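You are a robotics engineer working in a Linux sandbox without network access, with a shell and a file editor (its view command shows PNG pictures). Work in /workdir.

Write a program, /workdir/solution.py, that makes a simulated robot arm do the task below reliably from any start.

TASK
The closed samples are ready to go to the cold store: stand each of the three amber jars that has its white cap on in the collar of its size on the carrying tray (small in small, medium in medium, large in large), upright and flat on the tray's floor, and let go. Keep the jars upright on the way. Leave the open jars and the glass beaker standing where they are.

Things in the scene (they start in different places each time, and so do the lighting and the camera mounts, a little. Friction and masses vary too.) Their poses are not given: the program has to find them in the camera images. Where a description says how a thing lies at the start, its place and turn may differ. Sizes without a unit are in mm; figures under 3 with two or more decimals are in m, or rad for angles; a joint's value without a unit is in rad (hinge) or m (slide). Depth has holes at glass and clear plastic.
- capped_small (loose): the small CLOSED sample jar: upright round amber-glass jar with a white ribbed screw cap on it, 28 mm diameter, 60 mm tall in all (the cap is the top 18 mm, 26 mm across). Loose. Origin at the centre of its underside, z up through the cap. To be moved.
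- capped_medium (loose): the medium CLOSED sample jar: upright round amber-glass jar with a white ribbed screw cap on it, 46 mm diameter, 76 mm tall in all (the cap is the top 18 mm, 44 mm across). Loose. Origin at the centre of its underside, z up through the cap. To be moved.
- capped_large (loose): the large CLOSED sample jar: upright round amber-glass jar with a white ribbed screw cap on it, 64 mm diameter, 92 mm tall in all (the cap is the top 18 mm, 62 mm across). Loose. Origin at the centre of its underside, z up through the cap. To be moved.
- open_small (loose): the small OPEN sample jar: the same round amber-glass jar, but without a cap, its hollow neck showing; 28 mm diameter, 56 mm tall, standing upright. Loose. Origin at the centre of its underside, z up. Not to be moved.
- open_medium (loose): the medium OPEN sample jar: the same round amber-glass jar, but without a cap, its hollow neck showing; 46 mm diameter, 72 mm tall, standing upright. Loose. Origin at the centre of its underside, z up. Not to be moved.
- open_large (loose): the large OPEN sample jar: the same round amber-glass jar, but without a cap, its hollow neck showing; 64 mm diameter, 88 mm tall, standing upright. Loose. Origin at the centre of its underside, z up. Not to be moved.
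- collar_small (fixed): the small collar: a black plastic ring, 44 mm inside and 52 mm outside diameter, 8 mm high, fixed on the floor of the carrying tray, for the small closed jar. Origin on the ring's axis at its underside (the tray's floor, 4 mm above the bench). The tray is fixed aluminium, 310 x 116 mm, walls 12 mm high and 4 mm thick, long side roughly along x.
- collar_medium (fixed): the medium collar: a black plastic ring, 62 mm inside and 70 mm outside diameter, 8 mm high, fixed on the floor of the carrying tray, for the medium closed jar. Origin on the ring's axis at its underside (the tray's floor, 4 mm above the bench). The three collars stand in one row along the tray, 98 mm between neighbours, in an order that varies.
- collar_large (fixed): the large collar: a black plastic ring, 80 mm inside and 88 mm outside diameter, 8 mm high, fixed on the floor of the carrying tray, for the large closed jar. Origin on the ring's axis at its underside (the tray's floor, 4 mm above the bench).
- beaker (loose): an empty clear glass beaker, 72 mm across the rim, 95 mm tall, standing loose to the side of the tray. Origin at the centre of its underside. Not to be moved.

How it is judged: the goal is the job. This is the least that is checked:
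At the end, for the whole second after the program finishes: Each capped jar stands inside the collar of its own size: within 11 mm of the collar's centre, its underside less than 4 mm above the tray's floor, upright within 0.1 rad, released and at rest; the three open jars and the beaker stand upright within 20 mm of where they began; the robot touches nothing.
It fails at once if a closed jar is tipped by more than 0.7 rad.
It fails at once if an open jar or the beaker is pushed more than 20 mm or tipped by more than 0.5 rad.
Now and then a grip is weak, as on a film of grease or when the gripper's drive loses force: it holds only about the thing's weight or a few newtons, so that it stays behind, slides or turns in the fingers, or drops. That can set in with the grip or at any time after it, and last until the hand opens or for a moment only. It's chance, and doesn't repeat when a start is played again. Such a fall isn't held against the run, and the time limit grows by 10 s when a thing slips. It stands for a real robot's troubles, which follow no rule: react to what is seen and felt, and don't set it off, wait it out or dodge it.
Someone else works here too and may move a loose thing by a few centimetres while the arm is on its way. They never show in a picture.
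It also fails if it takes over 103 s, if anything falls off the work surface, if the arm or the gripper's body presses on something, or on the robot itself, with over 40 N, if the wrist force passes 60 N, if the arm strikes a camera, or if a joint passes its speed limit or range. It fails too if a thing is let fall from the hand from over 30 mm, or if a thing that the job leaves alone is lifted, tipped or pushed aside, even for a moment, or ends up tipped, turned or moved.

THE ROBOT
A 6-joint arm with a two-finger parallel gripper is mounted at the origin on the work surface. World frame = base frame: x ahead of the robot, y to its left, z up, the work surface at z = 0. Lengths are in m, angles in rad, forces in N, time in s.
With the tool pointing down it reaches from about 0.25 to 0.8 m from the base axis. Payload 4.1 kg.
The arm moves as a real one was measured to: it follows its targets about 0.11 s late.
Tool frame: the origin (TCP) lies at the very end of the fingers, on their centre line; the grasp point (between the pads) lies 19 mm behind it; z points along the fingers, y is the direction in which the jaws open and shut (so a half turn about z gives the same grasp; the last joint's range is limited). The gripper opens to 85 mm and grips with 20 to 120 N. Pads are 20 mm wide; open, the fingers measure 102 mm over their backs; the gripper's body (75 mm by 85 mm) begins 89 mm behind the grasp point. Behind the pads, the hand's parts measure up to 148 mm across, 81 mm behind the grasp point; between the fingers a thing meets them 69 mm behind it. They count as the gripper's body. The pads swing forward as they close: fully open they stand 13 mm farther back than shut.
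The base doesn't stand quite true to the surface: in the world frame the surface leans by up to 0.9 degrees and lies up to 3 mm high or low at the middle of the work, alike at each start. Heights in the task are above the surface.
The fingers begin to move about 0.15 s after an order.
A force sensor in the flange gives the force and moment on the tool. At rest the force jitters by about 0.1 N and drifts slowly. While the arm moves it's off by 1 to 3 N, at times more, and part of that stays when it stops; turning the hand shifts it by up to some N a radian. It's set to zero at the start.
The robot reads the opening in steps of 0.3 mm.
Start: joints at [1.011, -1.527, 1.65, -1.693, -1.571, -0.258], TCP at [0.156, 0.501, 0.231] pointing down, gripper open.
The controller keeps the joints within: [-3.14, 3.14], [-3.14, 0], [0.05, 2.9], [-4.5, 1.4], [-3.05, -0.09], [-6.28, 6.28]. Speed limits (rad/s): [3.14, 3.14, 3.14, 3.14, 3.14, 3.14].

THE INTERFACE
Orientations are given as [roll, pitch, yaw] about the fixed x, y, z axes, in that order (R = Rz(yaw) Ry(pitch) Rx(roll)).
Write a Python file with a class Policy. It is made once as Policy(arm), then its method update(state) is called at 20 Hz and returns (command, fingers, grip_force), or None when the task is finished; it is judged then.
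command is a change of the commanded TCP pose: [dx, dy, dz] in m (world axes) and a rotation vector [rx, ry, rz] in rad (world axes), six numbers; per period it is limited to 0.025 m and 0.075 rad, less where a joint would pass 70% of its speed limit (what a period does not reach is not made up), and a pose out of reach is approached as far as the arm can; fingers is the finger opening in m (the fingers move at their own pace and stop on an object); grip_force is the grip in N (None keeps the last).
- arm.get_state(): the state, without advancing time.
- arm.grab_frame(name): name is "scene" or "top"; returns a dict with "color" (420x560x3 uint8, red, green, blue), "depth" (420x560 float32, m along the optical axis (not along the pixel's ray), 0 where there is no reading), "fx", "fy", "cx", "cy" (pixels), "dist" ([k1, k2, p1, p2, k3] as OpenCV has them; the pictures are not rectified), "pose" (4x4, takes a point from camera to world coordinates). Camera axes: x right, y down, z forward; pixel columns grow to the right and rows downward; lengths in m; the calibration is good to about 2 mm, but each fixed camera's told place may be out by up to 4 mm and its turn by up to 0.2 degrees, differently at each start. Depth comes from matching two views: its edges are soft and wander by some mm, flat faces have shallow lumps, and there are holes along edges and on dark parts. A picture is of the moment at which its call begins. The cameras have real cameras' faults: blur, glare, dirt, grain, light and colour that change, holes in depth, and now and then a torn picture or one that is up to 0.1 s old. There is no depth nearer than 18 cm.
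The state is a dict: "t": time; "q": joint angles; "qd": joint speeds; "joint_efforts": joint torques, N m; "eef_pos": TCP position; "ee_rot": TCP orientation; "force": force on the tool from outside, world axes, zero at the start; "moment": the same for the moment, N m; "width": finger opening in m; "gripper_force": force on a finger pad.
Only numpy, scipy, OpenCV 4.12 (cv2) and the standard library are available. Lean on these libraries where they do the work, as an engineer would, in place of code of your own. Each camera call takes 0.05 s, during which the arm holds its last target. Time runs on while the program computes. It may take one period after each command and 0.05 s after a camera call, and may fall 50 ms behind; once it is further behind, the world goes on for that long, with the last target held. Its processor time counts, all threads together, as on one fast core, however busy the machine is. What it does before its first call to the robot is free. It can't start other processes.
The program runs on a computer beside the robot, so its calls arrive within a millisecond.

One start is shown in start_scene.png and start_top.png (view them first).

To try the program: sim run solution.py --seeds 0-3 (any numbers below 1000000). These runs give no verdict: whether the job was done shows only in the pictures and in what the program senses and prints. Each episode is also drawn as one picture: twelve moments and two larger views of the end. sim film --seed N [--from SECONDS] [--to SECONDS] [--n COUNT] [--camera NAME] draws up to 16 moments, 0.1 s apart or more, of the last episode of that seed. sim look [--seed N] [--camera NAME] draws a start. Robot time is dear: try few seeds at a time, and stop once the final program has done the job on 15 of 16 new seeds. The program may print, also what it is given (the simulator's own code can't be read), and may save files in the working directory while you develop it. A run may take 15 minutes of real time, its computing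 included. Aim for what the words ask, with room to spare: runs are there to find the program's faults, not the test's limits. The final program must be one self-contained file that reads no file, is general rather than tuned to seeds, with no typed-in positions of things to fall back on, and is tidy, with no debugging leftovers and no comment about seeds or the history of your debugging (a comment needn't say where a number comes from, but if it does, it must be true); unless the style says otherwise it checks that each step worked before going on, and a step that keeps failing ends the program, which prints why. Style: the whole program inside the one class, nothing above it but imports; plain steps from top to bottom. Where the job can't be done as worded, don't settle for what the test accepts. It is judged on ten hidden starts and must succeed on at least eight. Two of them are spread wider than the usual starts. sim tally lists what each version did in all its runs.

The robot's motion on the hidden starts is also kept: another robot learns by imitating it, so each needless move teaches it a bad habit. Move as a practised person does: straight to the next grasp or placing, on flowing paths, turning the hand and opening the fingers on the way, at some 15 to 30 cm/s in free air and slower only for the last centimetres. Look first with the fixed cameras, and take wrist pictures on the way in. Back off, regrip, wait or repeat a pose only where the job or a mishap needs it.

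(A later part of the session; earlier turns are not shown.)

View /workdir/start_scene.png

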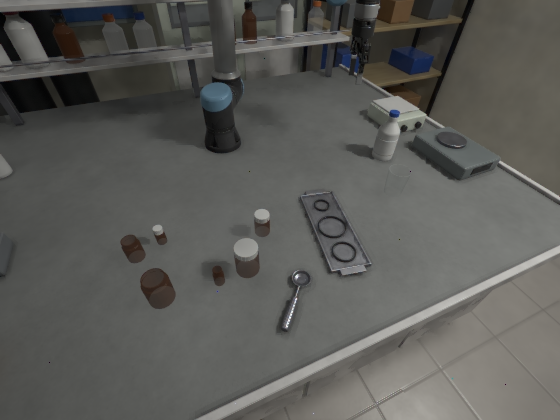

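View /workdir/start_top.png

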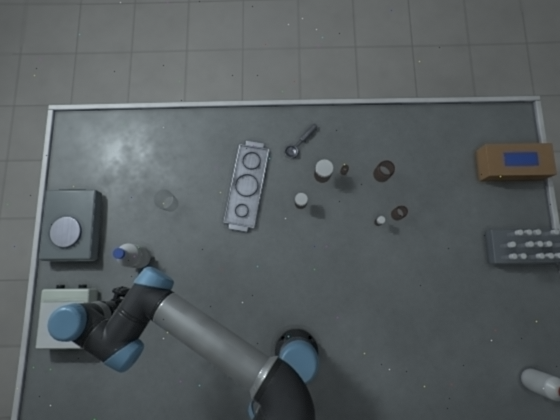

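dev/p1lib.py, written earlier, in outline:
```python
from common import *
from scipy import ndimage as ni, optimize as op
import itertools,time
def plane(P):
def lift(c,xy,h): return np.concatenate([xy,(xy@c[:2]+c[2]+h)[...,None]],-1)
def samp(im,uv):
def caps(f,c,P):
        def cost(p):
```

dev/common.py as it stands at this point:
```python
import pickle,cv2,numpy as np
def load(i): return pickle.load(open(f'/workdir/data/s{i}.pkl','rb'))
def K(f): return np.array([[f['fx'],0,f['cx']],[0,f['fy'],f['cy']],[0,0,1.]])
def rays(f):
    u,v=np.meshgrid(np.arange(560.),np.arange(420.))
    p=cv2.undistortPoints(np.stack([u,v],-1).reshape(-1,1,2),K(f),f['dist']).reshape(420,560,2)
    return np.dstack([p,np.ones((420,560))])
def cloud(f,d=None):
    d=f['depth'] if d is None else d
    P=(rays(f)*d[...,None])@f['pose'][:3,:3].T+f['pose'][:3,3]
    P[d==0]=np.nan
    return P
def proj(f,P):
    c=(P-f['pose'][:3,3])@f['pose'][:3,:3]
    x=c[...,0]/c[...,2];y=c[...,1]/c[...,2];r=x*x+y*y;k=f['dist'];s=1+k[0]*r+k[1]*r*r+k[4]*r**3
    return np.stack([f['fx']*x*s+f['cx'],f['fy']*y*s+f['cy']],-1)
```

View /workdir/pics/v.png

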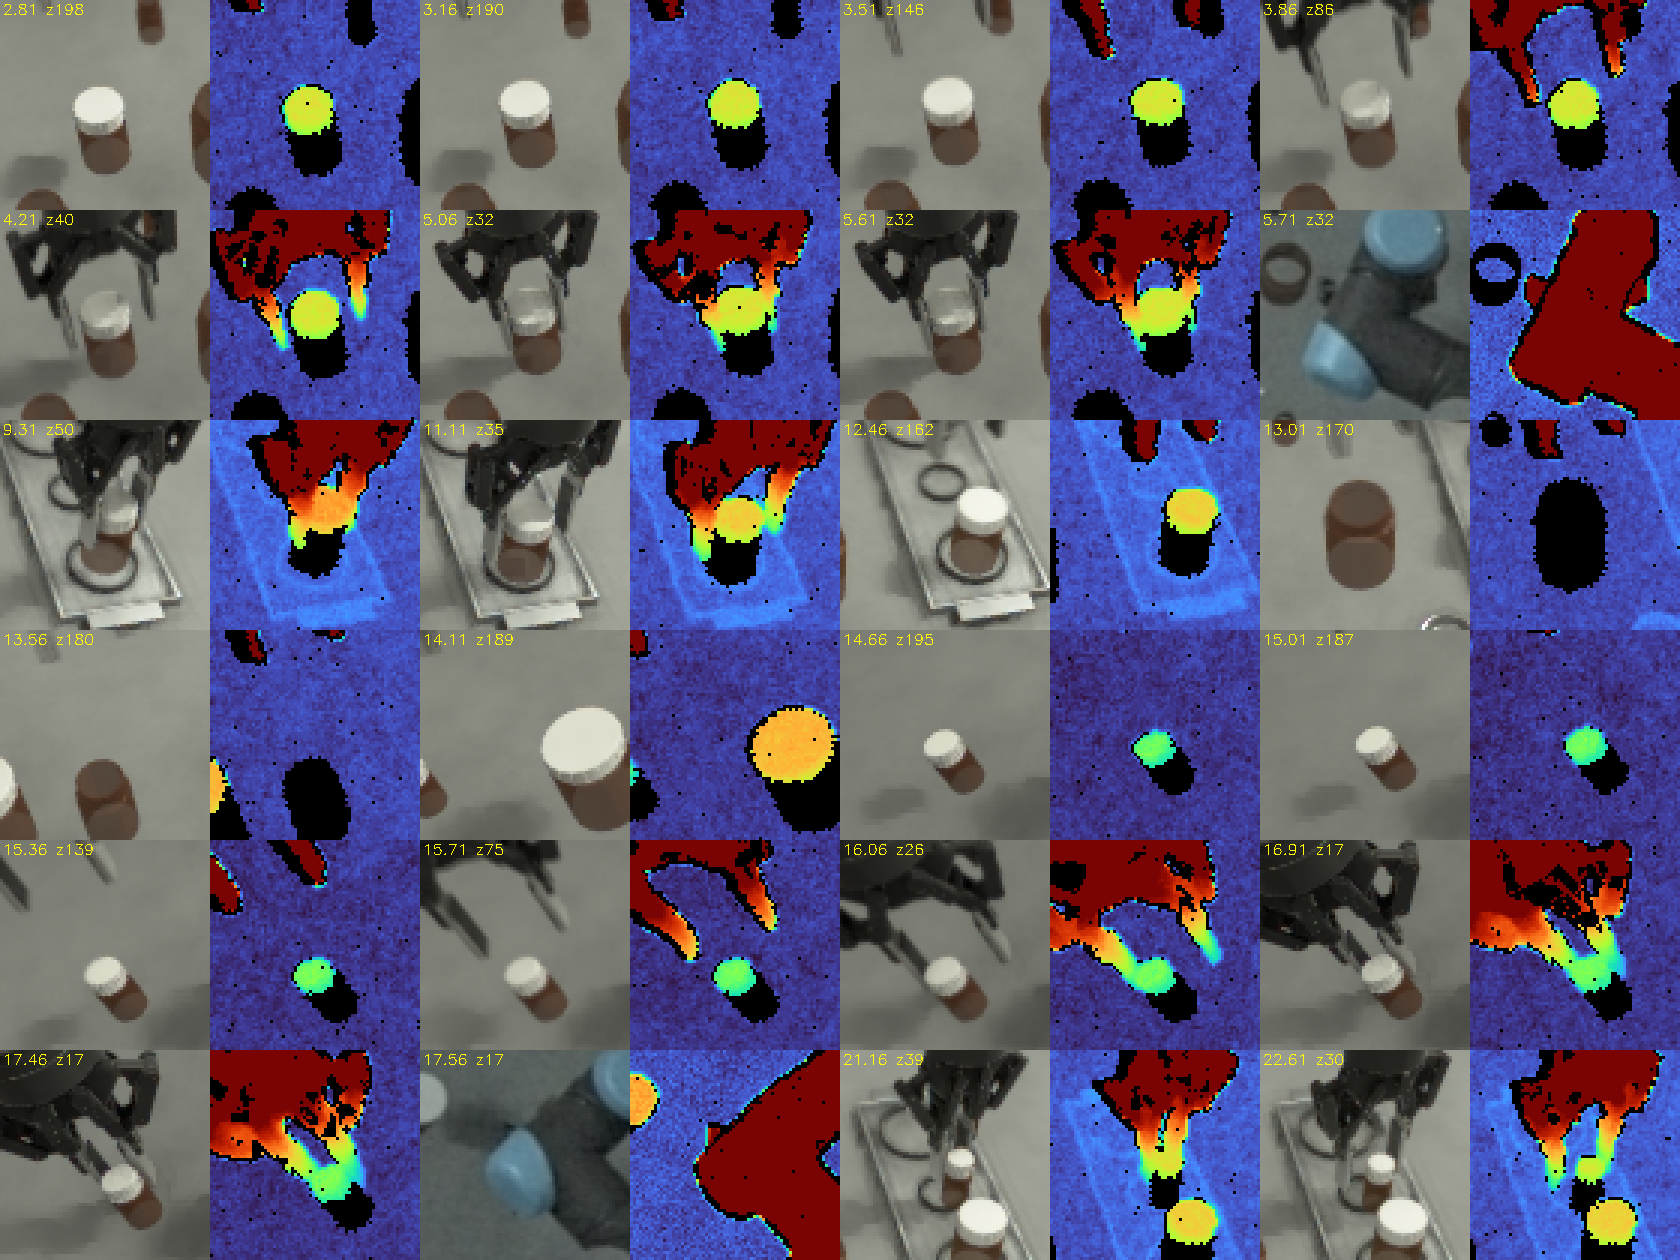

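```bash
cd /workdir; cat > dev/p3.py <<'E'
import sys;sys.path.insert(0,'dev')
from p1lib import *
E={}
for i in range(16):
  D=load(i)
  for n in('top','scene'):
    for f in D[n][:3]:
        P=cloud(f);c=plane(P);R=caps(f,c,P);h=P[...,2]-(P[...,:2]@c[:2]+c[2])
        hole=np.isnan(h).astype(np.float32)
        for k in range(3):
            r,H=J[k];p=R[k][1]
            X,Y=np.mgrid[-60:61,-60:61]*.001;G=np.dstack([X,Y])+p
            def sl(im,z):
                uv=proj(f,lift(c,G,z)).astype(np.float32);return cv2.remap(im.astype(np.float32),uv[...,0],uv[...,1],cv2.INTER_LINEAR)
            rr=np.hypot(X,Y)
            m=sl((h>H-.024)&(h<H+.008),H-.009)*(rr<r+.016)
            E.setdefault((n,'mid',k),[]).append([(m*X).sum()/m.sum(),(m*Y).sum()/m.sum()])
            # bench must not be seen through the jar
            see=(h<.02)
            d=np.hypot(*np.mgrid[-40:41,-40:41])*.001
            S=0
            for z,rad in((.001,r+.001),(H-.02,r+.001),(H,r)):
                S=S+cv2.filter2D(sl(see,z),-1,(np.clip(1-abs(d-rad)/.004,0,1)).astype(np.float32))/rad
            S=S[50:71,50:71];a,b=np.unravel_index(S.argmin(),S.shape)
            E.setdefault((n,'sil',k),[]).append([(a-10)*.001,(b-10)*.001])
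np.set_printoptions(precision=1,suppress=True)
for k in sorted(E):
    e=np.array(E[k])*1e3;print(k,np.median(e,0),e.std(0),abs(e).max(0))
E
python3 dev/p3.py
```

```text
('scene', 'mid', 0) [-0.9  0.1] [0.7 0.8] [3.  1.9]
('scene', 'mid', 1) [-1.1 -0.5] [0.7 0.5] [2.5 1.4]
('scene', 'mid', 2) [-1.1 -0.5] [0.6 0.6] [2.2 1.3]
('scene', 'sil', 0) [1. 0.] [2.9 1. ] [10.  3.]
('scene', 'sil', 1) [-1. -1.] [1.7 1. ] [8. 3.]
('scene', 'sil', 2) [-2. -1.] [2.1 0.9] [10.  2.]
('top', 'mid', 0) [ 0.5 -0.4] [1.3 1.1] [6.3 3.6]
('top', 'mid', 1) [ 0.3 -0.2] [1.1 1. ] [4.  2.5]
('top', 'mid', 2) [ 0.1 -0.6] [0.8 1.1] [3.1 4.3]
('top', 'sil', 0) [0. 0.] [1.9 1.7] [6. 6.]
('top', 'sil', 1) [ 0.5 -1. ] [1.8 1.5] [5. 3.]
('top', 'sil', 2) [ 1. -2.] [1.4 1.5] [4. 6.]
```

```bash
cd /workdir; cat > solution.py <<'E'
import itertools
from collections import deque

import cv2
import numpy as np
from scipy.interpolate import BPoly
from scipy.spatial.transform import Rotation


class Policy:
    """Stands the three capped jars in their collars.

    All work is done in the bench frame: the world frame levelled so that the bench is z = 0.
    A hand pose is (x, y, z, yaw) with the fingers pointing down.
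    A thing is an upright cylinder (x, y, radius, height of its top).
    """

    # Radius and height of things, and the middle radius of each collar's ring.
    JARS = {"small": (0.014, 0.060), "medium": (0.023, 0.076), "large": (0.032, 0.092)}
    GLASS = {"beaker": (0.036, 0.095), "open large": (0.032, 0.088),
             "open medium": (0.023, 0.072), "open small": (0.014, 0.056)}
    RINGS = {"small": 0.024, "medium": 0.033, "large": 0.042}
    RING_PITCH = 0.098
    CAP_HEIGHT = 0.018
    TRAY_FLOOR = 0.004

    GRIP_DEPTH = {"small": 0.038, "medium": 0.043, "large": 0.047}  # TCP below the cap's top
    GRIP_FORCE = 30.0
    MARGIN = 0.025      # room kept around the hand and the jar on the way
    SPEED = 0.28
    TURN_SPEED = 0.9
    SUBSTEP = 0.025     # routes are sampled twice per control period
    TRIES = 4

    def __init__(self, arm):
        self.arm = arm
        self.state = None
        self.steps = self.job()
        self.cameras = {}
        self.things = {}
        self.collars = {}
        self.clutter = np.zeros((0, 4))
        self.route = deque()
        self.blend = np.hanning(13)[1:-1] / np.hanning(13).sum()
        self.opening = 0.085

    def update(self, state):
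        self.state = state
        try:
            return next(self.steps, None)
        except RuntimeError as reason:
            print(f"Stopped at {state['t']:.1f} s: {reason}")
            return None

    # ------------------------------------------------------------------ the job

    def job(self):
        self.survey()
        tries = dict.fromkeys(self.JARS, 0)
        while waiting := [name for name in self.JARS if not self.in_collar(name)]:
            name = min(waiting, key=lambda n: np.linalg.norm(self.things[n][:2] - self.lead[:2]))
            tries[name] += 1
            if tries[name] > self.TRIES:
                raise RuntimeError(f"the {name} jar is not in its collar after {self.TRIES} tries")
            if (yield from self.reach(name)) and (yield from self.grip(name)):
                yield from self.carry(name)
            yield from self.release(name)
        yield from self.withdraw()
        print("All three jars stand in their collars.")

    def survey(self):
        """Find the bench, the collars, the jars and whatever is in the way."""
        frames = {camera: self.still_frame(camera) for camera in ("top", "scene")}
        levelled = [self.set_up_camera(camera, frame) for camera, frame in frames.items()]
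        self.bench = self.plane_frame(np.mean(levelled, axis=0))
        views = [self.view(camera, frame) for camera, frame in frames.items()]

        # Each camera's mount is a little off: move both to their mean, using the collars.
        self.collars = self.find_collars(views)
        for camera, view in zip(frames, views):
            offsets = [self.collar_offset(view, name) for name in self.RINGS]
            view["offset"] = np.median(offsets, axis=0)
        mean = np.mean([view["offset"] for view in views], axis=0)
        for camera, view in zip(frames, views):
            self.cameras[camera]["pose"][:2, 3] += mean - view["offset"]
        views = [self.view(camera, frame) for camera, frame in frames.items()]
        for name in self.RINGS:
            self.collars[name] += np.mean([self.collar_offset(v, name) for v in views], axis=0)

        for name in self.JARS:
            if not self.find_jar(views, name, self.whole_bench()):
                raise RuntimeError(f"the {name} capped jar is not to be seen")
        self.find_glass(views)
        self.find_clutter(views)

        self.sent = self.hand()
        self.sent_turn = Rotation.from_euler("xyz", self.state["ee_rot"])
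        self.sent_place = np.array(self.state["eef_pos"])
        self.halt()

    def reach(self, name):
        """Bring the open fingers around the jar, following it if it is moved meanwhile."""
        radius = self.JARS[name][0]
        for _ in range(self.TRIES):
            jar = self.things[name].copy()
            opening = min(2 * radius + 0.026, 0.085)
            grasp = np.array([*jar[:2], jar[3] - self.GRIP_DEPTH[name], 0.0])
            grasp[3] = self.best_yaw(name, opening, [grasp[:3], self.seat(name, grasp[2])])
            above = grasp + [0, 0, self.GRIP_DEPTH[name] + 0.02, 0]
            start = self.clear_of_jars(self.lead)
            path = self.arch(start, above, max(opening, self.opening), None)
            self.set_route([self.lead, *path, grasp], end_speed=0.07)

            moved, since_look = False, 0
            push = self.state["force"][2]
            while self.route and not moved:
                hand = self.hand()
                if hand[2] > start[2] - 0.01:
                    self.opening = opening
                distance = np.linalg.norm(hand[:3] - [*jar[:2], jar[3]])
                if since_look >= 3 and distance < 0.2 and hand[2] > jar[3] + 0.02:
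                    view = yield from self.glance()
                    self.find_jar([view], name, self.around(jar, 0.08))
                    moved = np.linalg.norm(self.things[name][:2] - jar[:2]) > 0.005
                    self.things[name] = self.things[name] if moved else jar
                    since_look = 0
                else:
                    yield self.step()
                    since_look += 1
                if self.state["force"][2] > push + 10:
                    self.halt(self.hand() + [0, 0, 0.003, 0])
                    return False
            if not moved:
                yield from self.finish_route()
                return True
            if self.lead[2] < jar[3] + 0.02:
                self.halt()
        return False

    def grip(self, name):
        """Close on the jar; true if the opening and the pad force say that it is held."""
        diameter = 2 * self.JARS[name][0]
        self.opening = diameter - 0.014
        yield self.step()
        self.find_glass([self.look("scene")])
        widths = []
        for _ in range(20):
            yield self.step()
            widths.append(self.state["width"])
            if self.state["gripper_force"] > 5 and np.ptp(widths[-2:]) < 0.0005:
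                break
        return abs(widths[-1] - diameter) < 0.005 and self.state["gripper_force"] > self.GRIP_FORCE / 2

    def carry(self, name):
        """Carry the jar low to its collar and lower it until it is felt to stand."""
        radius, height = self.JARS[name]
        hang = self.hand()[2] - (self.things[name][3] - height)
        seat = np.array([*self.collars[name], hang + self.TRAY_FLOOR, 0.0])
        seat[3] = self.best_yaw(name, 2 * radius + 0.026, [seat[:3]], self.lead[3])
        lifted, above = self.lead + [0, 0, 0.014, 0], seat + [0, 0, 0.015, 0]
        path = self.arch(lifted, above, 2 * radius, (name, hang))
        self.set_route([self.lead, *path, seat - [0, 0, 0.004, 0]], end_speed=0.012, creep=0.005)

        held = self.state["width"]
        weights = deque(maxlen=8)
        while self.route or np.abs(self.sent - self.lead).max() > 1e-5:
            yield self.step()
            if self.state["width"] < held - 0.006:
                self.halt()
                return
            weights.append(self.state["force"][2])
            if weights[-1] > np.median(weights) + 4.5 and self.hand()[2] > self.sent[2]:
                self.halt(self.hand() - [0, 0, 0.0002, 0])
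                return

    def release(self, name):
        """Open the fingers and see where the jar stands."""
        self.opening = min(2 * self.JARS[name][0] + 0.026, 0.085)
        for _ in range(20):
            yield self.step()
            if self.state["width"] > self.opening - 0.008:
                break
        if self.find_jar([self.look("scene")], name, self.around(self.hand(), 0.06)):
            return
        yield from self.withdraw()
        if not self.find_jar([self.look("scene"), self.look("top")], name, self.whole_bench()):
            raise RuntimeError(f"the {name} jar is lost")

    def withdraw(self):
        """Rise until the fingers are clear of the jars."""
        self.set_route([self.lead, self.clear_of_jars(self.lead) + [0, 0, 0.03, 0]], end_speed=0.1)
        yield from self.finish_route()

    def in_collar(self, name):
        return np.linalg.norm(self.things[name][:2] - self.collars[name]) < 0.0095

    def seat(self, name, height):
        return np.array([*self.collars[name], height + self.TRAY_FLOOR])

    # ------------------------------------------------------------------ planning

    def obstacles(self, but=None):
        return np.vstack([self.clutter] + [t for name, t in self.things.items() if name != but])

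    def gaps(self, poses, things, opening, load=None):
        """Room between the hand (with its load: radius, drop below the TCP) and each thing."""
        dx, dy = things[:, 0] - poses[:, :1], things[:, 1] - poses[:, 1:2]
        cos, sin = np.cos(poses[:, 3:]), np.sin(poses[:, 3:])
        overlap = things[:, 3] - poses[:, 2:3]
        levels = [0.035, 0.065, 0.1, 0.108]
        half_x = np.interp(overlap, levels, [0.012, 0.02, 0.02, 0.043])
        half_y = np.interp(overlap, levels, [opening / 2 + 0.01, opening / 2 + 0.03, 0.074, 0.074])
        aside = np.hypot(np.maximum(np.abs(dx * cos + dy * sin) - half_x, 0),
                         np.maximum(np.abs(dx * sin - dy * cos) - half_y, 0))
        room = np.maximum(aside - things[:, 2], -overlap)
        if load:
            aside = np.hypot(dx, dy) - load[0]
            room = np.minimum(room, np.maximum(aside - things[:, 2], -overlap - load[1]))
        return room

    def best_yaw(self, name, opening, places, liked=None):
        """The hand's turn with room for the fingers, by default with the jar in the camera's view."""
        if liked is None:
            sight = self.cameras["scene"]["pose"][:2, 3] - np.mean(places, axis=0)[:2]
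            liked = np.arctan2(sight[1], sight[0])
        turns = np.radians(np.arange(-90, 91, 5))
        cost = 0.006 * np.abs(turns)
        for place, weight in zip(places, (1.0, 0.3)):
            poses = np.column_stack([np.tile(place, (len(turns), 1)), liked + turns])
            room = self.gaps(poses, self.obstacles(name), opening).min(axis=1)
            cost += weight * np.maximum(0.02 - room, 0)
        return liked + turns[cost.argmin()]

    def clear_of_jars(self, pose):
        """The pose, raised if need be so that the fingertips are above the jar at hand."""
        tops = [t[3] for t in self.things.values() if np.linalg.norm(t[:2] - pose[:2]) < t[2] + 0.035]
        return np.array([*pose[:2], max([pose[2]] + [top + 0.008 for top in tops]), pose[3]])

    def arch(self, start, end, opening, carried):
        """The shortest, lowest curve from start to end that keeps clear of everything."""
        name, hang = carried or (None, 0.0)
        load = (self.JARS[name][0], hang) if carried else None
        things = self.obstacles(name)
        span = np.linalg.norm(end[:2] - start[:2])
        things = things[np.linalg.norm(things[:, :2] - (start + end)[:2] / 2, axis=1) < span / 2 + 0.2]
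        needed = np.minimum(self.gaps(np.array([start, end]), things, opening, load).min(axis=0) - 0.002,
                            self.MARGIN)
        side = np.array([start[1] - end[1], end[0] - start[0]]) / max(span, 1e-6)
        lowest = end[2] + min(0.02 if carried else 0.05, 0.25 * span)
        bows = np.arange(-0.16, 0.161, 0.02) if carried else [0.0]
        options = itertools.product(np.arange(0, 0.25, 0.015), bows)
        best = None
        for rise, bow in sorted(options, key=lambda option: 1.5 * option[0] + abs(option[1])):
            controls = np.array([start] * 3 + [end] * 3)
            controls[1:5, 2] = np.maximum(controls[1:5, 2], lowest + rise)
            controls[2:4, :2] += bow * side
            path = BPoly(controls[:, None], [0, 1])(np.linspace(0, 1, 60))
            shortfall = np.max(needed - self.gaps(path, things, opening, load), initial=0)
            if best is None or shortfall < best[0]:
                best = shortfall, path
            if shortfall <= 0:
                break
        return best[1]

    # ------------------------------------------------------------------ motion

    def hand(self):
        place = (self.state["eef_pos"] - self.bench[:3, 3]) @ self.bench[:3, :3]
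        x_axis = Rotation.from_euler("xyz", self.state["ee_rot"]).as_matrix()[:, 0]
        return np.array([*place, np.arctan2(x_axis[1], x_axis[0])])

    def set_route(self, corners, end_speed, creep=0.0):
        """Time a path: speed up from the present pace, cruise, slow down towards the end."""
        corners = np.array(corners)
        moves = np.diff(corners, axis=0)
        lengths = np.maximum(np.linalg.norm(moves[:, :3], axis=1),
                             np.abs(moves[:, 3]) * self.SPEED / self.TURN_SPEED)
        marks = np.concatenate([[0], np.cumsum(lengths)])
        pace = max(np.linalg.norm((self.trail[-1] - self.trail[-2])[:3]) / self.SUBSTEP, 0.06)
        gone, stops = 0.0, []
        while gone < marks[-1]:
            pace = min(pace + 0.8 * self.SUBSTEP, self.SPEED,
                       end_speed + 2.5 * max(marks[-1] - gone - creep, 0))
            gone += pace * self.SUBSTEP
            stops.append(gone)
        self.route = deque(np.column_stack([np.interp(stops, marks, axis) for axis in corners.T]))

    def step(self, substeps=2):
        """The next command: a running mean of the route, which rounds its corners and ends."""
        for _ in range(substeps):
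            if self.route:
                self.lead = self.route.popleft()
            self.trail.append(self.lead)
        self.sent = self.blend @ np.array(self.trail)
        place = self.bench[:3, :3] @ self.sent[:3] + self.bench[:3, 3]
        turn = Rotation.from_matrix(self.bench[:3, :3]) * Rotation.from_euler("xyz", [np.pi, 0, self.sent[3]])
        move, spin = place - self.sent_place, (turn * self.sent_turn.inv()).as_rotvec()
        move *= min(1, 0.024 / max(np.linalg.norm(move), 1e-9))
        spin *= min(1, 0.072 / max(np.linalg.norm(spin), 1e-9))
        self.sent_place = self.sent_place + move
        self.sent_turn = Rotation.from_rotvec(spin) * self.sent_turn
        return np.concatenate([move, spin]), self.opening, self.GRIP_FORCE

    def finish_route(self):
        while self.route or np.abs(self.sent - self.lead).max() > 0.0003:
            yield self.step()

    def halt(self, pose=None):
        """Drop the route and stay at the given pose, or at the one last sent."""
        self.lead = self.sent.copy() if pose is None else pose
        self.route.clear()
        self.trail = deque([self.lead] * len(self.blend), maxlen=len(self.blend))

    def glance(self):
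        """A scene picture in motion; longer steps either side make up for the arm's hold."""
        yield self.step(3)
        view = self.look("scene")
        yield self.step(3)
        return view

    # ------------------------------------------------------------------ cameras

    def still_frame(self, camera):
        """The median of three pictures, which is rid of grain and of a torn one."""
        frames = [self.arm.grab_frame(camera) for _ in range(3)]
        frame = dict(frames[0])
        for key in ("color", "depth"):
            a, b, c = (f[key] for f in frames)
            frame[key] = np.maximum(np.minimum(a, b), np.minimum(np.maximum(a, b), c))
        return frame

    def set_up_camera(self, camera, frame):
        """Level the camera's pose on the bench it sees; returns that plane (slopes, height)."""
        matrix = np.array([[frame["fx"], 0, frame["cx"]], [0, frame["fy"], frame["cy"]], [0, 0, 1]])
        rows, columns = frame["depth"].shape
        maps = cv2.initUndistortRectifyMap(matrix, np.asarray(frame["dist"]), None, matrix,
                                           (columns, rows), cv2.CV_32FC1)
        v, u = np.mgrid[:rows, :columns]
        rays = np.dstack([u, v, np.ones_like(u)]) @ np.linalg.inv(matrix).T
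        depth = cv2.remap(frame["depth"], *maps, cv2.INTER_NEAREST)
        pose = np.asarray(frame["pose"])
        points = (rays * depth[..., None])[::2, ::2].reshape(-1, 3) @ pose[:3, :3].T + pose[:3, 3]
        points = points[self.in_reach(points[:, 0], points[:, 1]) & (np.abs(points[:, 2]) < 0.03)]
        terms = np.column_stack([points[:, :2], np.ones(len(points))])
        flat = np.ones(len(points), bool)
        for tolerance in (0.012, 0.007, 0.005, 0.005):
            plane = np.linalg.lstsq(terms[flat], points[flat, 2], rcond=None)[0]
            flat = np.abs(terms @ plane - points[:, 2]) < tolerance
        pose = np.linalg.inv(self.plane_frame(plane)) @ pose
        self.cameras[camera] = {"matrix": matrix, "maps": maps, "pose": pose,
                                "rays": (rays @ pose[:3, :3].T).astype(np.float32)}
        return plane

    @staticmethod
    def plane_frame(plane):
        frame = np.eye(4)
        frame[:3, :3] = Rotation.from_rotvec([plane[1], -plane[0], 0]).as_matrix()
        frame[2, 3] = plane[2]
        return frame

    def look(self, camera):
        return self.view(camera, self.arm.grab_frame(camera))

    def view(self, camera, frame):
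        """An undistorted picture: its grey levels and each pixel's height (NaN at holes)."""
        lens = self.cameras[camera]
        depth = cv2.remap(frame["depth"], *lens["maps"], cv2.INTER_NEAREST)
        grey = cv2.remap(cv2.cvtColor(frame["color"], cv2.COLOR_RGB2GRAY), *lens["maps"], cv2.INTER_LINEAR)
        depth[depth == 0] = np.nan
        return {"grey": grey, "depth": depth, "rays": lens["rays"], "eye": lens["pose"][:3, 3].copy(),
                "height": depth * lens["rays"][..., 2] + np.float32(lens["pose"][2, 3]),
                "project": lens["matrix"] @ np.linalg.inv(lens["pose"])[:3]}

    @staticmethod
    def in_reach(x, y):
        distance = np.hypot(x, y)
        return (distance > 0.2) & (distance < 0.85) & (x > 0.15)

    @staticmethod
    def whole_bench():
        return np.arange(0.1, 0.9, 0.004), np.arange(-0.8, 0.8, 0.004)

    @staticmethod
    def around(centre, reach, cell=0.002):
        offsets = np.arange(-round(reach / cell), round(reach / cell) + 1) * cell
        return centre[0] + offsets, centre[1] + offsets

    @staticmethod
    def section(view, image, grid, z, smooth=False):
        """The image laid onto a level grid (xs, ys) at height z; rows run along x."""
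        xs, ys = grid
        cell = xs[1] - xs[0]
        warp = view["project"] @ np.array([[0, cell, xs[0]], [cell, 0, ys[0]], [0, 0, z], [0, 0, 1]])
        flags = cv2.WARP_INVERSE_MAP | (cv2.INTER_LINEAR if smooth else cv2.INTER_NEAREST)
        return cv2.warpPerspective(image, warp, (len(ys), len(xs)), flags=flags)

    @staticmethod
    def band_mean(image, grid, inner, outer):
        """Around each cell, the image's mean between two radii."""
        cell = grid[0][1] - grid[0][0]
        n = int(outer / cell) + 1
        distance = np.hypot(*np.mgrid[-n:n + 1, -n:n + 1]) * cell
        band = np.clip((outer - distance) / cell + 0.5, 0, 1)
        if inner > 0:
            band *= np.clip((distance - inner) / cell + 0.5, 0, 1)
        return cv2.filter2D(image.astype(np.float32), -1, band / band.sum())

    @staticmethod
    def peak(score, grid):
        row, column = np.unravel_index(score.argmax(), score.shape)
        return np.array([grid[0][row], grid[1][column]]), score[row, column]

    # ------------------------------------------------------------------ finding things

    def ring_score(self, view, name, grid):
        """How much darker a ring of the collar's size is than what lies on both sides of it."""
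        radius = self.RINGS[name]
        shade = np.log(self.section(view, view["grey"], grid, 0.009, smooth=True) + np.float32(10))
        beside = (self.band_mean(shade, grid, radius - 0.010, radius - 0.006)
                  + self.band_mean(shade, grid, radius + 0.006, radius + 0.010)) / 2
        return beside - self.band_mean(shade, grid, radius - 0.0025, radius + 0.0025)

    def find_collars(self, views):
        """The three best rings that stand in a row, evenly spaced."""
        grid = self.whole_bench()
        free = self.in_reach(*np.meshgrid(*grid, indexing="ij"))
        candidates = []
        for name in self.RINGS:
            score = sum(self.ring_score(view, name, grid) for view in views) * free
            candidates.append([])
            for _ in range(6):
                place, value = self.peak(score, grid)
                candidates[-1].append((place, value))
                score[np.hypot(grid[0][:, None] - place[0], grid[1] - place[1]) < 0.02] = 0
        best = None
        for trio in itertools.product(*candidates):
            a, b, c = sorted((place for place, _ in trio), key=lambda place: place[0])
            uneven = max(np.linalg.norm((a + c) / 2 - b), abs(np.linalg.norm(c - a) - 2 * self.RING_PITCH))
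            value = sum(value for _, value in trio)
            if uneven < 0.014 and (best is None or value > best[0]):
                best = value, trio
        if best is None:
            raise RuntimeError("the three collars are not to be seen")
        return {name: place for name, (place, _) in zip(self.RINGS, best[1])}

    def collar_offset(self, view, name):
        """Where this view shows the collar, relative to where it is taken to be."""
        centre = self.collars[name]
        grid = self.around(centre, self.RINGS[name] + 0.028, 0.001)
        near = np.hypot(grid[0][:, None] - centre[0], grid[1] - centre[1]) < 0.016
        return self.peak(np.where(near, self.ring_score(view, name, grid), -1), grid)[0] - centre

    def find_jar(self, views, name, grid):
        """Look for the jar's cap, a level disc at its height; true if it is seen."""
        radius, height = self.JARS[name]
        score = 0
        for view in views:
            level = np.abs(self.section(view, view["height"], grid, height + 0.002) - height - 0.001) < 0.0085
            fit = self.band_mean(level, grid, 0, radius - 0.002) - self.band_mean(level, grid, radius + 0.008, radius + 0.02)
            view["cap fit"] = fit * self.in_reach(*np.meshgrid(*grid, indexing="ij"))
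            score = score + view["cap fit"]
        place, _ = self.peak(score, grid)
        near = np.hypot(grid[0][:, None] - place[0], grid[1] - place[1]) < 0.008
        sightings = [self.measure_cap(view, name, place) for view in views if view["cap fit"][near].max() > 0.55]
        if not sightings:
            return False
        x, y, top = np.mean(sightings, axis=0)
        self.things[name] = np.array([x, y, radius, top])
        return True

    def measure_cap(self, view, name, place):
        """The cap's centre, from its outline laid onto its middle height, and its top's height."""
        radius, height = self.JARS[name]
        middle = height + 0.002 - self.CAP_HEIGHT / 2
        grid = self.around(place, radius + 0.02, 0.001)
        heights = self.section(view, view["height"], grid, middle)
        cells = np.dstack(np.meshgrid(*grid, indexing="ij"))
        eye = view["eye"]
        points = eye[:2] + (cells - eye[:2]) * ((eye[2] - heights) / (eye[2] - middle))[..., None]
        distance = np.linalg.norm(points - place, axis=2)
        cap = (np.abs(heights - middle) < 0.018) & (distance < radius + 0.01)
        top = np.median(heights[cap & (distance < 0.7 * radius)])
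        centre = cells[cap].mean(axis=0)
        return *(centre + (eye[:2] - centre) * (top - height - 0.002) / (eye[2] - middle)), top

    def outline(self, view, thing, room):
        """The pixels of a convex outline around the upright cylinder."""
        angles = np.linspace(0, 2 * np.pi, 16, endpoint=False)
        rim = thing[:2] + (thing[2] + room) * np.column_stack([np.cos(angles), np.sin(angles)])
        points = np.array([[x, y, z, 1] for x, y in rim for z in (0, thing[3])]) @ view["project"].T
        return cv2.convexHull(np.round(points[:, :2] / points[:, 2:]).astype(np.int32))

    def find_glass(self, views):
        """Place the beaker and the open jars, largest first, on the holes they leave in the depth."""
        holes = []
        for view in views:
            hole = np.isnan(view["height"]).astype(np.uint8)
            hole = cv2.morphologyEx(hole, cv2.MORPH_CLOSE, np.ones((2, 2), np.uint8), anchor=(0, 0))
            contours, _ = cv2.findContours(hole, cv2.RETR_CCOMP, cv2.CHAIN_APPROX_SIMPLE)
            for contour in contours:
                if cv2.contourArea(contour) < 300:
                    cv2.drawContours(hole, [contour], -1, 1, cv2.FILLED)
            evidence = np.where(hole, 1, np.where(view["height"] < 0.02, -1, 0)).astype(np.float32)
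            for name in self.JARS:
                cv2.fillConvexPoly(evidence, self.outline(view, self.things[name], 0.002), 0)
            holes.append(evidence)
        for name, (radius, height) in self.GLASS.items():
            known = self.things.get(name)
            grid = self.whole_bench() if known is None else self.around(known, 0.1, 0.004)
            filled = np.mean([self.section(view, evidence, grid, share * height)
                              for view, evidence in zip(views, holes) for share in (0.03, 0.4, 0.8)], axis=0)
            score = self.band_mean(filled, grid, 0, radius)
            place, value = self.peak(score * self.in_reach(*np.meshgrid(*grid, indexing="ij")), grid)
            if value > (0.2 if known is None else 0.7):
                self.things[name] = np.array([*place, radius, height])
            if name in self.things:
                for view, evidence in zip(views, holes):
                    cv2.fillConvexPoly(evidence, self.outline(view, self.things[name], 0.002), 0)

    def find_clutter(self, views):
        """Whatever else stands on the bench, as a field of thin posts."""
        cell, posts = 0.02, {}
        for view in views:
            depth = np.nan_to_num(view["depth"])
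            even = cv2.morphologyEx(depth, cv2.MORPH_GRADIENT, np.ones((3, 3), np.uint8)) < 0.04
            raised = even & (view["height"] > 0.021) & (view["height"] < self.hand()[2] - 0.01)
            points = view["eye"] + view["rays"][raised] * depth[raised, None]
            keep = self.in_reach(points[:, 0], points[:, 1])
            for x, y, radius, _ in self.things.values():
                keep &= np.hypot(points[:, 0] - x, points[:, 1] - y) > radius + 0.015
            points = points[keep]
            cells, index, counts = np.unique(np.round(points[:, :2] / cell), axis=0,
                                             return_inverse=True, return_counts=True)
            tops = np.zeros(len(cells))
            np.maximum.at(tops, index.ravel(), points[:, 2])
            for key, top in zip(map(tuple, cells[counts > 3]), tops[counts > 3]):
                posts[key] = max(posts.get(key, 0), top)
        self.clutter = np.array([[x * cell, y * cell, 0.7 * cell, top] for (x, y), top in posts.items()]).reshape(-1, 4)
E
cat > dev/off.py <<'E'
import sys,time;sys.path[:0]=['/workdir','/workdir/dev']
from common import *
import solution
class Arm:
    def __init__(s,D): s.D=D;s.k={'top':0,'scene':0}
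    def grab_frame(s,n):
        s.k[n]+=1;return s.D[n][(s.k[n]-1)%len(s.D[n])]
def make(D):
    p=solution.Policy(Arm(D));p.state=D['state'];p.survey();return p
def draw(p,D,n):
    f=dict(D[n][0]);f['pose']=p.cameras[n]['pose'];im=cv2.resize(f['color'][...,::-1],None,fx=2,fy=2,interpolation=cv2.INTER_CUBIC)
    a=np.linspace(0,6.283,30)
    def circ(x,y,r,z,c): cv2.polylines(im,[np.round((proj(f,np.c_[x+r*np.cos(a),y+r*np.sin(a),0*a+z])*2+.5)*8).astype(np.int32)],1,c,1,cv2.LINE_AA,3)
    for k,t in p.things.items():
        for z in(0,t[3]): circ(*t[:3],z,(0,255,0) if k in p.JARS else (0,255,255))
    for k,c in p.collars.items(): circ(*c,p.RINGS[k],.009,(0,0,255))
    for t in p.clutter: circ(t[0],t[1],.004,t[3],(255,0,255))
    return im[200:680,200:1000] if n=='scene' else im[200:680,150:950]
if __name__=='__main__':
    np.set_printoptions(precision=0,suppress=True,linewidth=200);T=[]
    for i in map(int,sys.argv[1:]):
        D=load(i);t=time.process_time();p=make(D);t=time.process_time()-t
        old={k:v.copy() for k,v in p.things.items()}
        X=np.array([v for k,v in old.items() if k!='beaker']);d=np.linalg.norm(X[:,None,:2]-X[:,:2],axis=2)+np.eye(len(X))
        T.append(draw(p,D,'scene'))
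        t2=time.process_time();v=p.look('scene');p.find_glass([v]);t2=time.process_time()-t2
        t3=time.process_time();ok=[p.find_jar([v],n,p.around(p.things[n],.08)) for n in p.JARS];t3=time.process_time()-t3
        print(i,'t %.2f %.3f %.3f'%(t,t2,t3),len(old),all(ok),'mind %.0f gap %.0f'%(d.min()*1e3,(d-X[:,2]-X[:,2:3]).min()*1e3),'re',np.array([np.linalg.norm(p.things[k][:2]-old[k][:2]) for k in old])*1e3,'tops',np.array([old[k][3] for k in p.JARS])*1e3,'clut',len(p.clutter),'%.3f'%p.clutter[:,3].max(),'box',X[:,:2].min(0)*1e3,X[:,:2].max(0)*1e3)
    T+=[T[0]*0]*(-len(T)%4)
    cv2.imwrite('/workdir/pics/v.png',cv2.resize(np.vstack([np.hstack(T[i:i+4]) for i in range(0,len(T),4)]),None,fx=.62,fy=.62,interpolation=cv2.INTER_AREA))
E
OMP_NUM_THREADS=1 OPENBLAS_NUM_THREADS=1 python3 dev/off.py $(seq 0 15)
```

View /workdir/pics/v.png

```text
0 t 0.27 0.013 0.007 7 True mind 65 gap 28 re [ 4.  2.  1. 23.  9.  8.  9.] tops [58. 76. 92.] clut 90 0.194 box [ 383. -284.] [676. -12.]
1 t 0.25 0.015 0.007 7 True mind 110 gap 73 re [ 3.  2.  3. 28.  8. 16.  8.] tops [59. 75. 92.] clut 79 0.193 box [ 344. -403.] [667. -52.]
2 t 0.28 0.016 0.007 7 True mind 85 gap 39 re [ 3.  1.  2.  4. 43.  9. 13.] tops [59. 77. 91.] clut 89 0.193 box [ 452. -392.] [656. 432.]
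3 t 0.28 0.015 0.007 7 True mind 99 gap 44 re [ 3.  1.  1.  4. 34.  9.  8.] tops [59. 75. 91.] clut 87 0.191 box [ 436. -436.] [652. 384.]
4 t 0.27 0.014 0.007 7 True mind 132 gap 77 re [ 1.  1.  1.  8. 40.  9.  6.] tops [59. 76. 92.] clut 88 0.194 box [ 440. -379.] [641. 404.]
5 t 0.28 0.014 0.007 7 True mind 87 gap 32 re [ 2.  2.  0.  4. 40.  9. 12.] tops [59. 76. 91.] clut 94 0.194 box [ 385. -405.] [628. 420.]
6 t 0.28 0.016 0.007 7 True mind 90 gap 53 re [ 2.  1.  2. 28.  9. 12.  8.] tops [58. 76. 92.] clut 87 0.194 box [ 367. -349.] [656. -48.]
7 t 0.29 0.017 0.007 7 True mind 100 gap 45 re [ 3.  1.  1. 26.  4.  4. 12.] tops [60. 76. 91.] clut 92 0.194 box [ 460. -428.] [688.  51.]
8 t 0.28 0.015 0.007 7 True mind 67 gap 30 re [ 4.  3.  2. 28.  8. 13. 20.] tops [60. 76. 92.] clut 89 0.193 box [ 436. -375.] [605. -32.]
9 t 0.28 0.014 0.007 7 True mind 102 gap 55 re [ 1.  0.  1. 26.  9. 13. 12.] tops [59. 77. 92.] clut 84 0.195 box [ 429. -340.] [ 636. -100.]
10 t 0.27 0.014 0.007 7 True mind 71 gap 34 re [ 3.  1.  1. 26.  8.  8. 22.] tops [56. 76. 92.] clut 90 0.193 box [ 424. -358.] [620. -16.]
11 t 0.28 0.016 0.007 7 True mind 81 gap 44 re [ 2.  0.  1. 23.  9.  8. 13.] tops [59. 76. 92.] clut 88 0.192 box [ 452. -423.] [669. -64.]
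12 t 0.27 0.013 0.007 7 True mind 80 gap 35 re [ 2.  1.  1. 26. 13. 13. 16.] tops [59. 76. 91.] clut 92 0.193 box [ 436. -331.] [620. -45.]
13 t 0.28 0.016 0.008 7 True mind 95 gap 49 re [ 2.  2.  1. 28. 12.  8. 13.] tops [59. 76. 92.] clut 89 0.194 box [ 476. -433.] [676. -24.]
14 t 0.27 0.015 0.007 7 True mind 85 gap 30 re [ 3.  1.  2. 31.  8. 24. 16.] tops [59. 75. 92.] clut 85 0.192 box [ 416. -340.] [660. -56.]
15 t 0.28 0.015 0.007 7 True mind 96 gap 50 re [ 4.  1.  2. 34.  8. 13.  9.] tops [60. 76. 91.] clut 88 0.195 box [ 420. -320.] [612.  80.]
```

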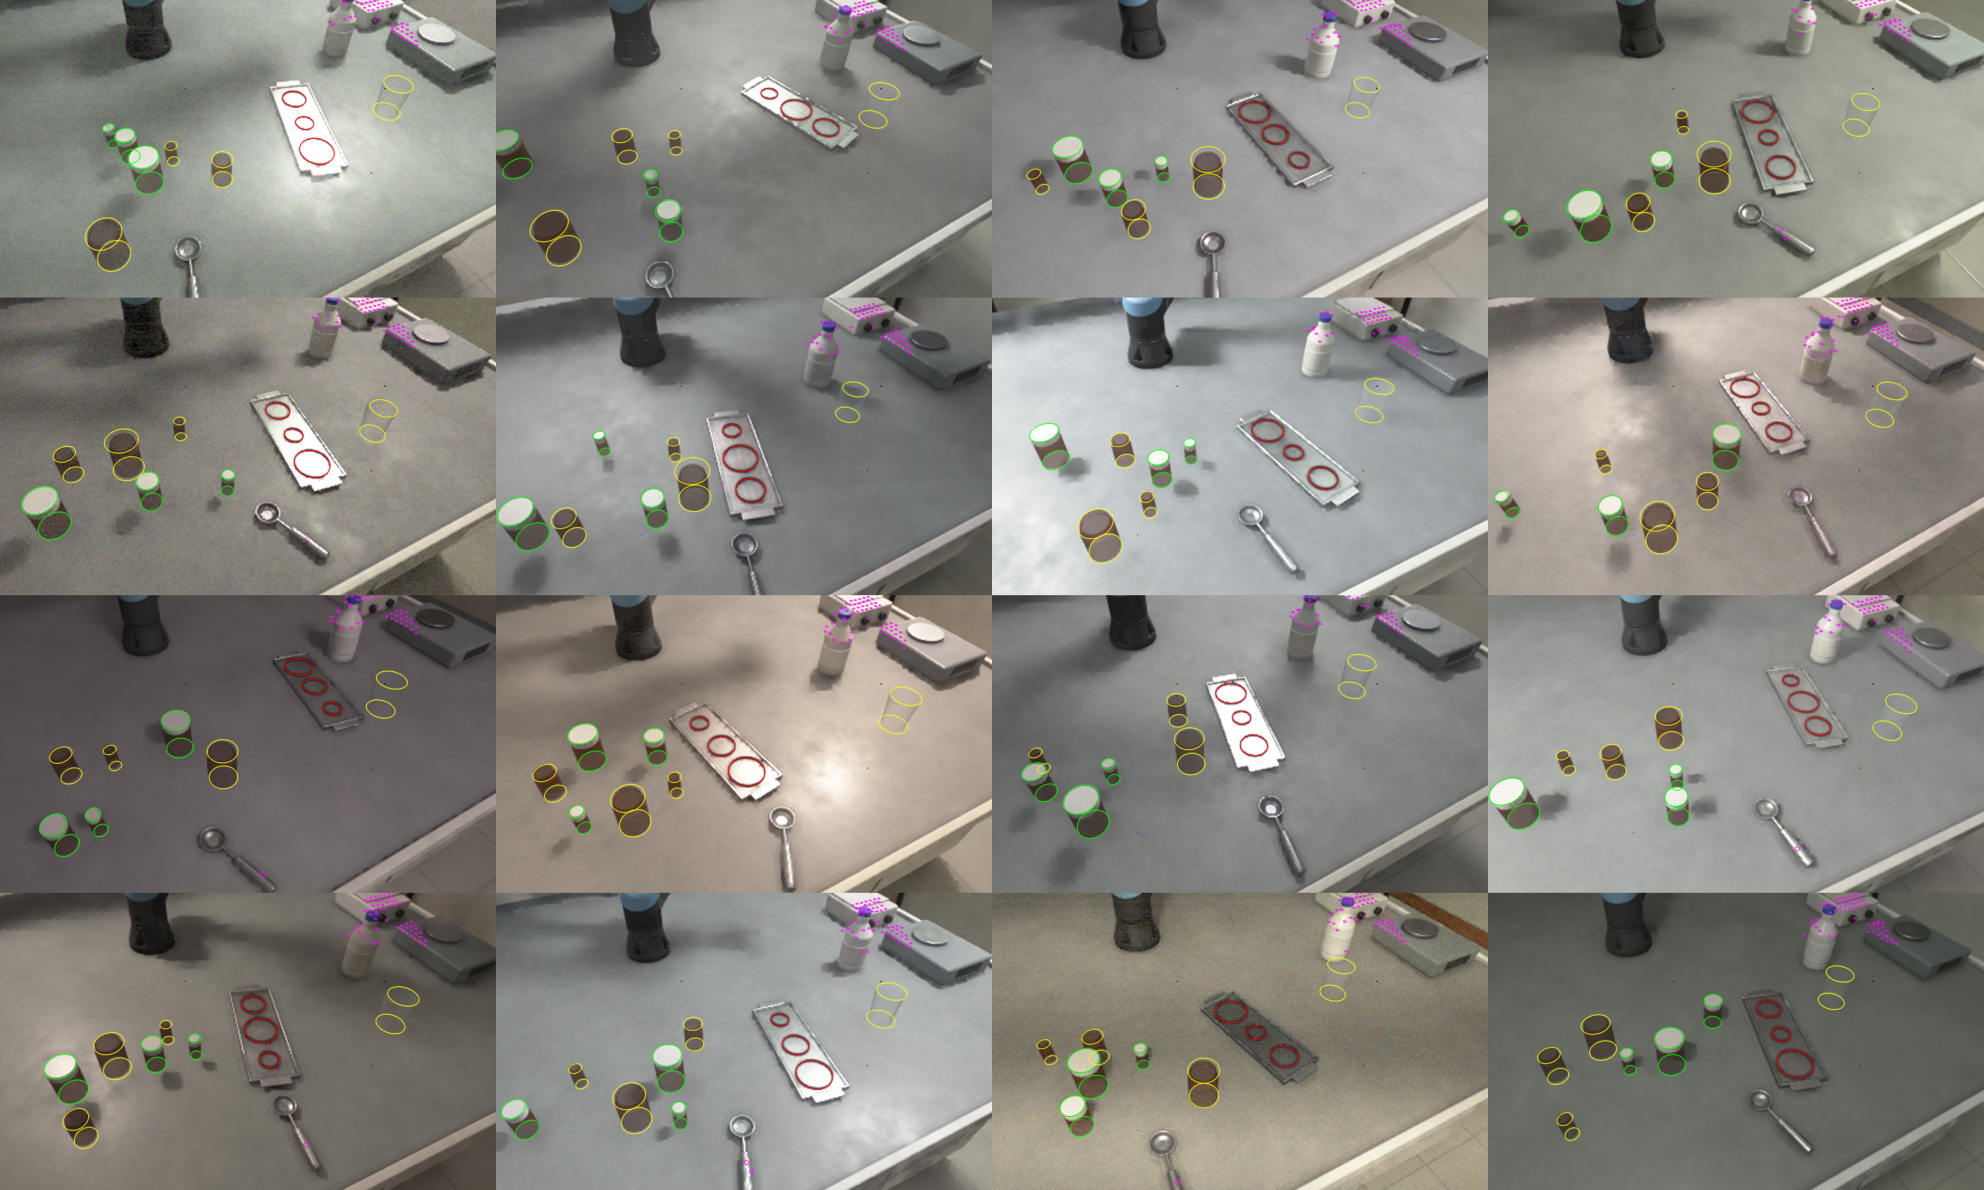

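```bash
cd /workdir; python3 - <<'E'
s=open('solution.py').read()
a=s.index("        sightings = [self.measure_cap");b=s.index("    def outline(")
s=s[:a]+'''        on_tray = any(np.linalg.norm(place - collar) < 0.05 for collar in self.collars.values())
        top = height + on_tray * self.TRAY_FLOOR
        sightings = [self.measure_cap(view, place, radius, top) for view in views if view["cap fit"][near].max() > 0.55]
        if not sightings:
            return False
        x, y, seen_top = np.mean(sightings, axis=0)
        self.things[name] = np.array([x, y, radius, top if seen_top < top + 0.004 else seen_top])
        return True

    def measure_cap(self, view, place, radius, top):
        """The cap's centre, from its outline laid onto its middle height, and its top's height."""
        middle = top - self.CAP_HEIGHT / 2
        grid = self.around(place, radius + 0.02, 0.001)
        heights = self.section(view, view["height"], grid, middle)
        cells = np.dstack(np.meshgrid(*grid, indexing="ij"))
        eye = view["eye"]
        points = eye[:2] + (cells - eye[:2]) * ((eye[2] - heights) / (eye[2] - middle))[..., None]
        for _ in range(2):
            distance = np.linalg.norm(points - place, axis=2)
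            cap = (np.abs(heights - middle - 0.002) < 0.018) & (distance < radius + 0.009)
            place = cells[cap].mean(axis=0)
        return *place, np.median(heights[cap & (distance < 0.7 * radius)])

'''+s[b:]
a=s.index("            filled = np.mean([self.section");b=s.index("            if name in self.things:")
s=s[:a]+'''            filled = np.array([self.section(view, evidence, grid, share * height)
                               for view, evidence in zip(views, holes) for share in (0.0, 0.4, 0.85)])
            cells = np.dstack(np.meshgrid(*grid, indexing="ij"))
            # A known thing has moved only if the bench shows where it stood.
            if known is None or (filled[:, np.linalg.norm(cells - known[:2], axis=2) < radius] < 0).mean() > 0.2:
                score = self.band_mean(filled.mean(axis=0), grid, 0, radius + 0.002)
                place, value = self.peak(score * self.in_reach(cells[..., 0], cells[..., 1]), grid)
                best = (score > value - 0.03) & (np.linalg.norm(cells - place, axis=2) < radius)
                if value > 0.15:
                    self.things[name] = np.array([*cells[best].mean(axis=0), radius, height])
'''+s[b:]
open('solution.py','w').write(s)
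E
OMP_NUM_THREADS=1 OPENBLAS_NUM_THREADS=1 python3 dev/off.py $(seq 0 15)
cat > dev/mk.py <<'E'
# builds dev/w.py = solution + logging
s=open('/workdir/solution.py').read()
s+='''

import pickle,os,time
Base=Policy
class LogArm:
    def __init__(s,arm,p): s.arm=arm;s.p=p
    def grab_frame(s,n):
        f=s.arm.grab_frame(n);pickle.dump(('frame',n,s.p.state,f),s.p.out,protocol=5);return f
class Policy(Base):
    def __init__(s,arm):
        s.nm='/workdir/logs/r%d.pkl'%(time.time()*1000%1e8);s.out=open(s.nm,'wb');print(s.nm)
        Base.__init__(s,LogArm(arm,s))
    def phase(s):
        g=s.steps;n=[]
        while g is not None and getattr(g,'gi_frame',None) is not None:
            n.append(g.gi_code.co_name);g=g.gi_yieldfrom
        return '/'.join(n[1:])
    def update(s,st):
        t=time.process_time();r=Base.update(s,st);t=time.process_time()-t
        pickle.dump(('tick',st,s.phase(),s.hand(),s.sent.copy() if hasattr(s,'sent') else None,s.opening,{k:v.copy() for k,v in s.things.items()},dict(s.collars),t),s.out)
        if r is None:
            for n in('scene','top'):
                v=s.look(n);keep=dict(s.things);o=[]
                for k in s.JARS:
                    ok=s.find_jar([v],k,s.around(s.collars[k],.06))
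                    o.append('%s %s'%(k,np.round((s.things[k][:2]-s.collars[k])*1e3,1) if ok else '-'))
                s.things=keep;print('end',n,*o)
        s.out.flush()
        return r
'''
open('/workdir/dev/w.py','w').write(s)
E
mkdir -p logs; python3 dev/mk.py; sim run dev/w.py --seeds 0-3
```

```text
0 t 0.26 0.012 0.008 7 True mind 64 gap 27 re [2. 2. 1. 0. 0. 0. 0.] tops [60. 76. 92.] clut 90 0.194 box [ 383. -284.] [676. -13.]
1 t 0.26 0.012 0.008 7 True mind 109 gap 72 re [2. 1. 3. 0. 0. 0. 0.] tops [60. 76. 92.] clut 79 0.193 box [ 344. -403.] [666. -52.]
2 t 0.26 0.011 0.007 7 True mind 83 gap 37 re [2. 2. 2. 0. 0. 0. 0.] tops [60. 76. 92.] clut 89 0.193 box [ 451. -390.] [655. -48.]
3 t 0.25 0.013 0.008 7 True mind 98 gap 43 re [1. 1. 1. 0. 0. 0. 0.] tops [60. 76. 92.] clut 87 0.191 box [ 438. -436.] [650. -21.]
4 t 0.24 0.012 0.007 7 True mind 114 gap 59 re [1. 0. 1. 0. 0. 0. 0.] tops [60. 76. 92.] clut 88 0.194 box [ 438. -379.] [641. -19.]
5 t 0.26 0.013 0.008 7 True mind 89 gap 34 re [1. 1. 1. 0. 0. 0. 0.] tops [60. 76. 92.] clut 94 0.194 box [ 385. -405.] [628. -64.]
6 t 0.28 0.013 0.008 7 True mind 90 gap 53 re [1. 1. 2. 0. 0. 0. 0.] tops [60. 76. 92.] clut 87 0.194 box [ 366. -349.] [656. -48.]
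7 t 0.28 0.013 0.008 7 True mind 101 gap 46 re [3. 1. 2. 0. 0. 0. 0.] tops [60. 76. 92.] clut 92 0.194 box [ 460. -427.] [688.  51.]
8 t 0.28 0.012 0.008 7 True mind 67 gap 30 re [3. 3. 2. 0. 0. 0. 0.] tops [60. 76. 92.] clut 89 0.193 box [ 437. -375.] [605. -33.]
9 t 0.27 0.012 0.007 7 True mind 102 gap 56 re [1. 1. 1. 0. 0. 0. 0.] tops [60. 76. 92.] clut 84 0.195 box [ 429. -342.] [ 636. -100.]
10 t 0.27 0.013 0.008 7 True mind 71 gap 34 re [1. 1. 1. 0. 0. 0. 0.] tops [60. 76. 92.] clut 90 0.193 box [ 425. -358.] [620. -15.]
11 t 0.29 0.013 0.008 7 True mind 81 gap 44 re [1. 0. 1. 0. 0. 0. 0.] tops [60. 76. 92.] clut 88 0.192 box [ 454. -423.] [668. -66.]
12 t 0.29 0.013 0.008 7 True mind 80 gap 38 re [1. 1. 2. 0. 0. 0. 0.] tops [60. 76. 92.] clut 92 0.193 box [ 436. -330.] [618. -45.]
13 t 0.28 0.013 0.007 7 True mind 95 gap 49 re [1. 2. 1. 0. 0. 0. 0.] tops [60. 76. 92.] clut 89 0.194 box [ 479. -433.] [676. -25.]
14 t 0.28 0.012 0.008 7 True mind 86 gap 31 re [2. 1. 2. 0. 0. 0. 0.] tops [60. 76. 92.] clut 85 0.192 box [ 418. -340.] [661. -58.]
15 t 0.27 0.013 0.008 7 True mind 95 gap 49 re [2. 1. 1. 0. 0. 0. 0.] tops [60. 76. 92.] clut 88 0.195 box [ 420. -320.] [614.  80.]
seed 0: ran (23.77 s, 0.23 s of it while the program computed)
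  peaks (forces smoothed over 0.04 s; joint_speed as a share of its limit): {'wrist_N': 13.52, 'joint_speed': 0.27}
  printed:
    /workdir/logs/r16598942.pkl
    All three jars stand in their collars.
    end scene small [1.6 1.1] medium - large [-0.   0.5]
    end top small - medium - large [0.4 0.3]
seed 1: ran (26.21 s, 0.26 s of it while the program computed)
  peaks (forces smoothed over 0.04 s; joint_speed as a share of its limit): {'wrist_N': 11.53, 'joint_speed': 0.25}
  printed:
    /workdir/logs/r16598868.pkl
    All three jars stand in their collars.
    end scene small [4.  3.9] medium [0.5 2.7] large [-1.4  4.7]
    end top small [2.7 0.2] medium - large -
seed 2: ran (24.57 s, 0.23 s of it while the program computed)
  peaks (forces smoothed over 0.04 s; joint_speed as a share of its limit): {'wrist_N': 10.43, 'joint_speed': 0.23}; upsets: ['capped_small was moved 19 mm at 9.8 s']
  printed:
    /workdir/logs/r16598884.pkl
    All three jars stand in their collars.
    end scene small [3.1 1. ] medium [1.9 2.3] large -
    end top small - medium - large -
seed 3: ran (21.97 s, 0.23 s of it while the program computed)
  peaks (forces smoothed over 0.04 s; joint_speed as a share of its limit): {'wrist_N': 11.08, 'joint_speed': 0.3}; upsets: ['capped_small was moved 25 mm at 2.7 s']
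  printed:
    /workdir/logs/r16598886.pkl
    Stopped at 20.5 s: the medium jar is not in its collar after 4 tries
    end scene small [-1.3  0.2] medium - large -
    end top small [ 1.1 -2.1] medium - large -
seed 0 drawn, picture: /workdir/pics/film_21_0.png
seed 1 drawn, picture: /workdir/pics/film_21_1.png
seed 2 drawn, picture: /workdir/pics/film_21_2.png
seed 3 drawn, picture: /workdir/pics/film_21_3.png
4 run
```

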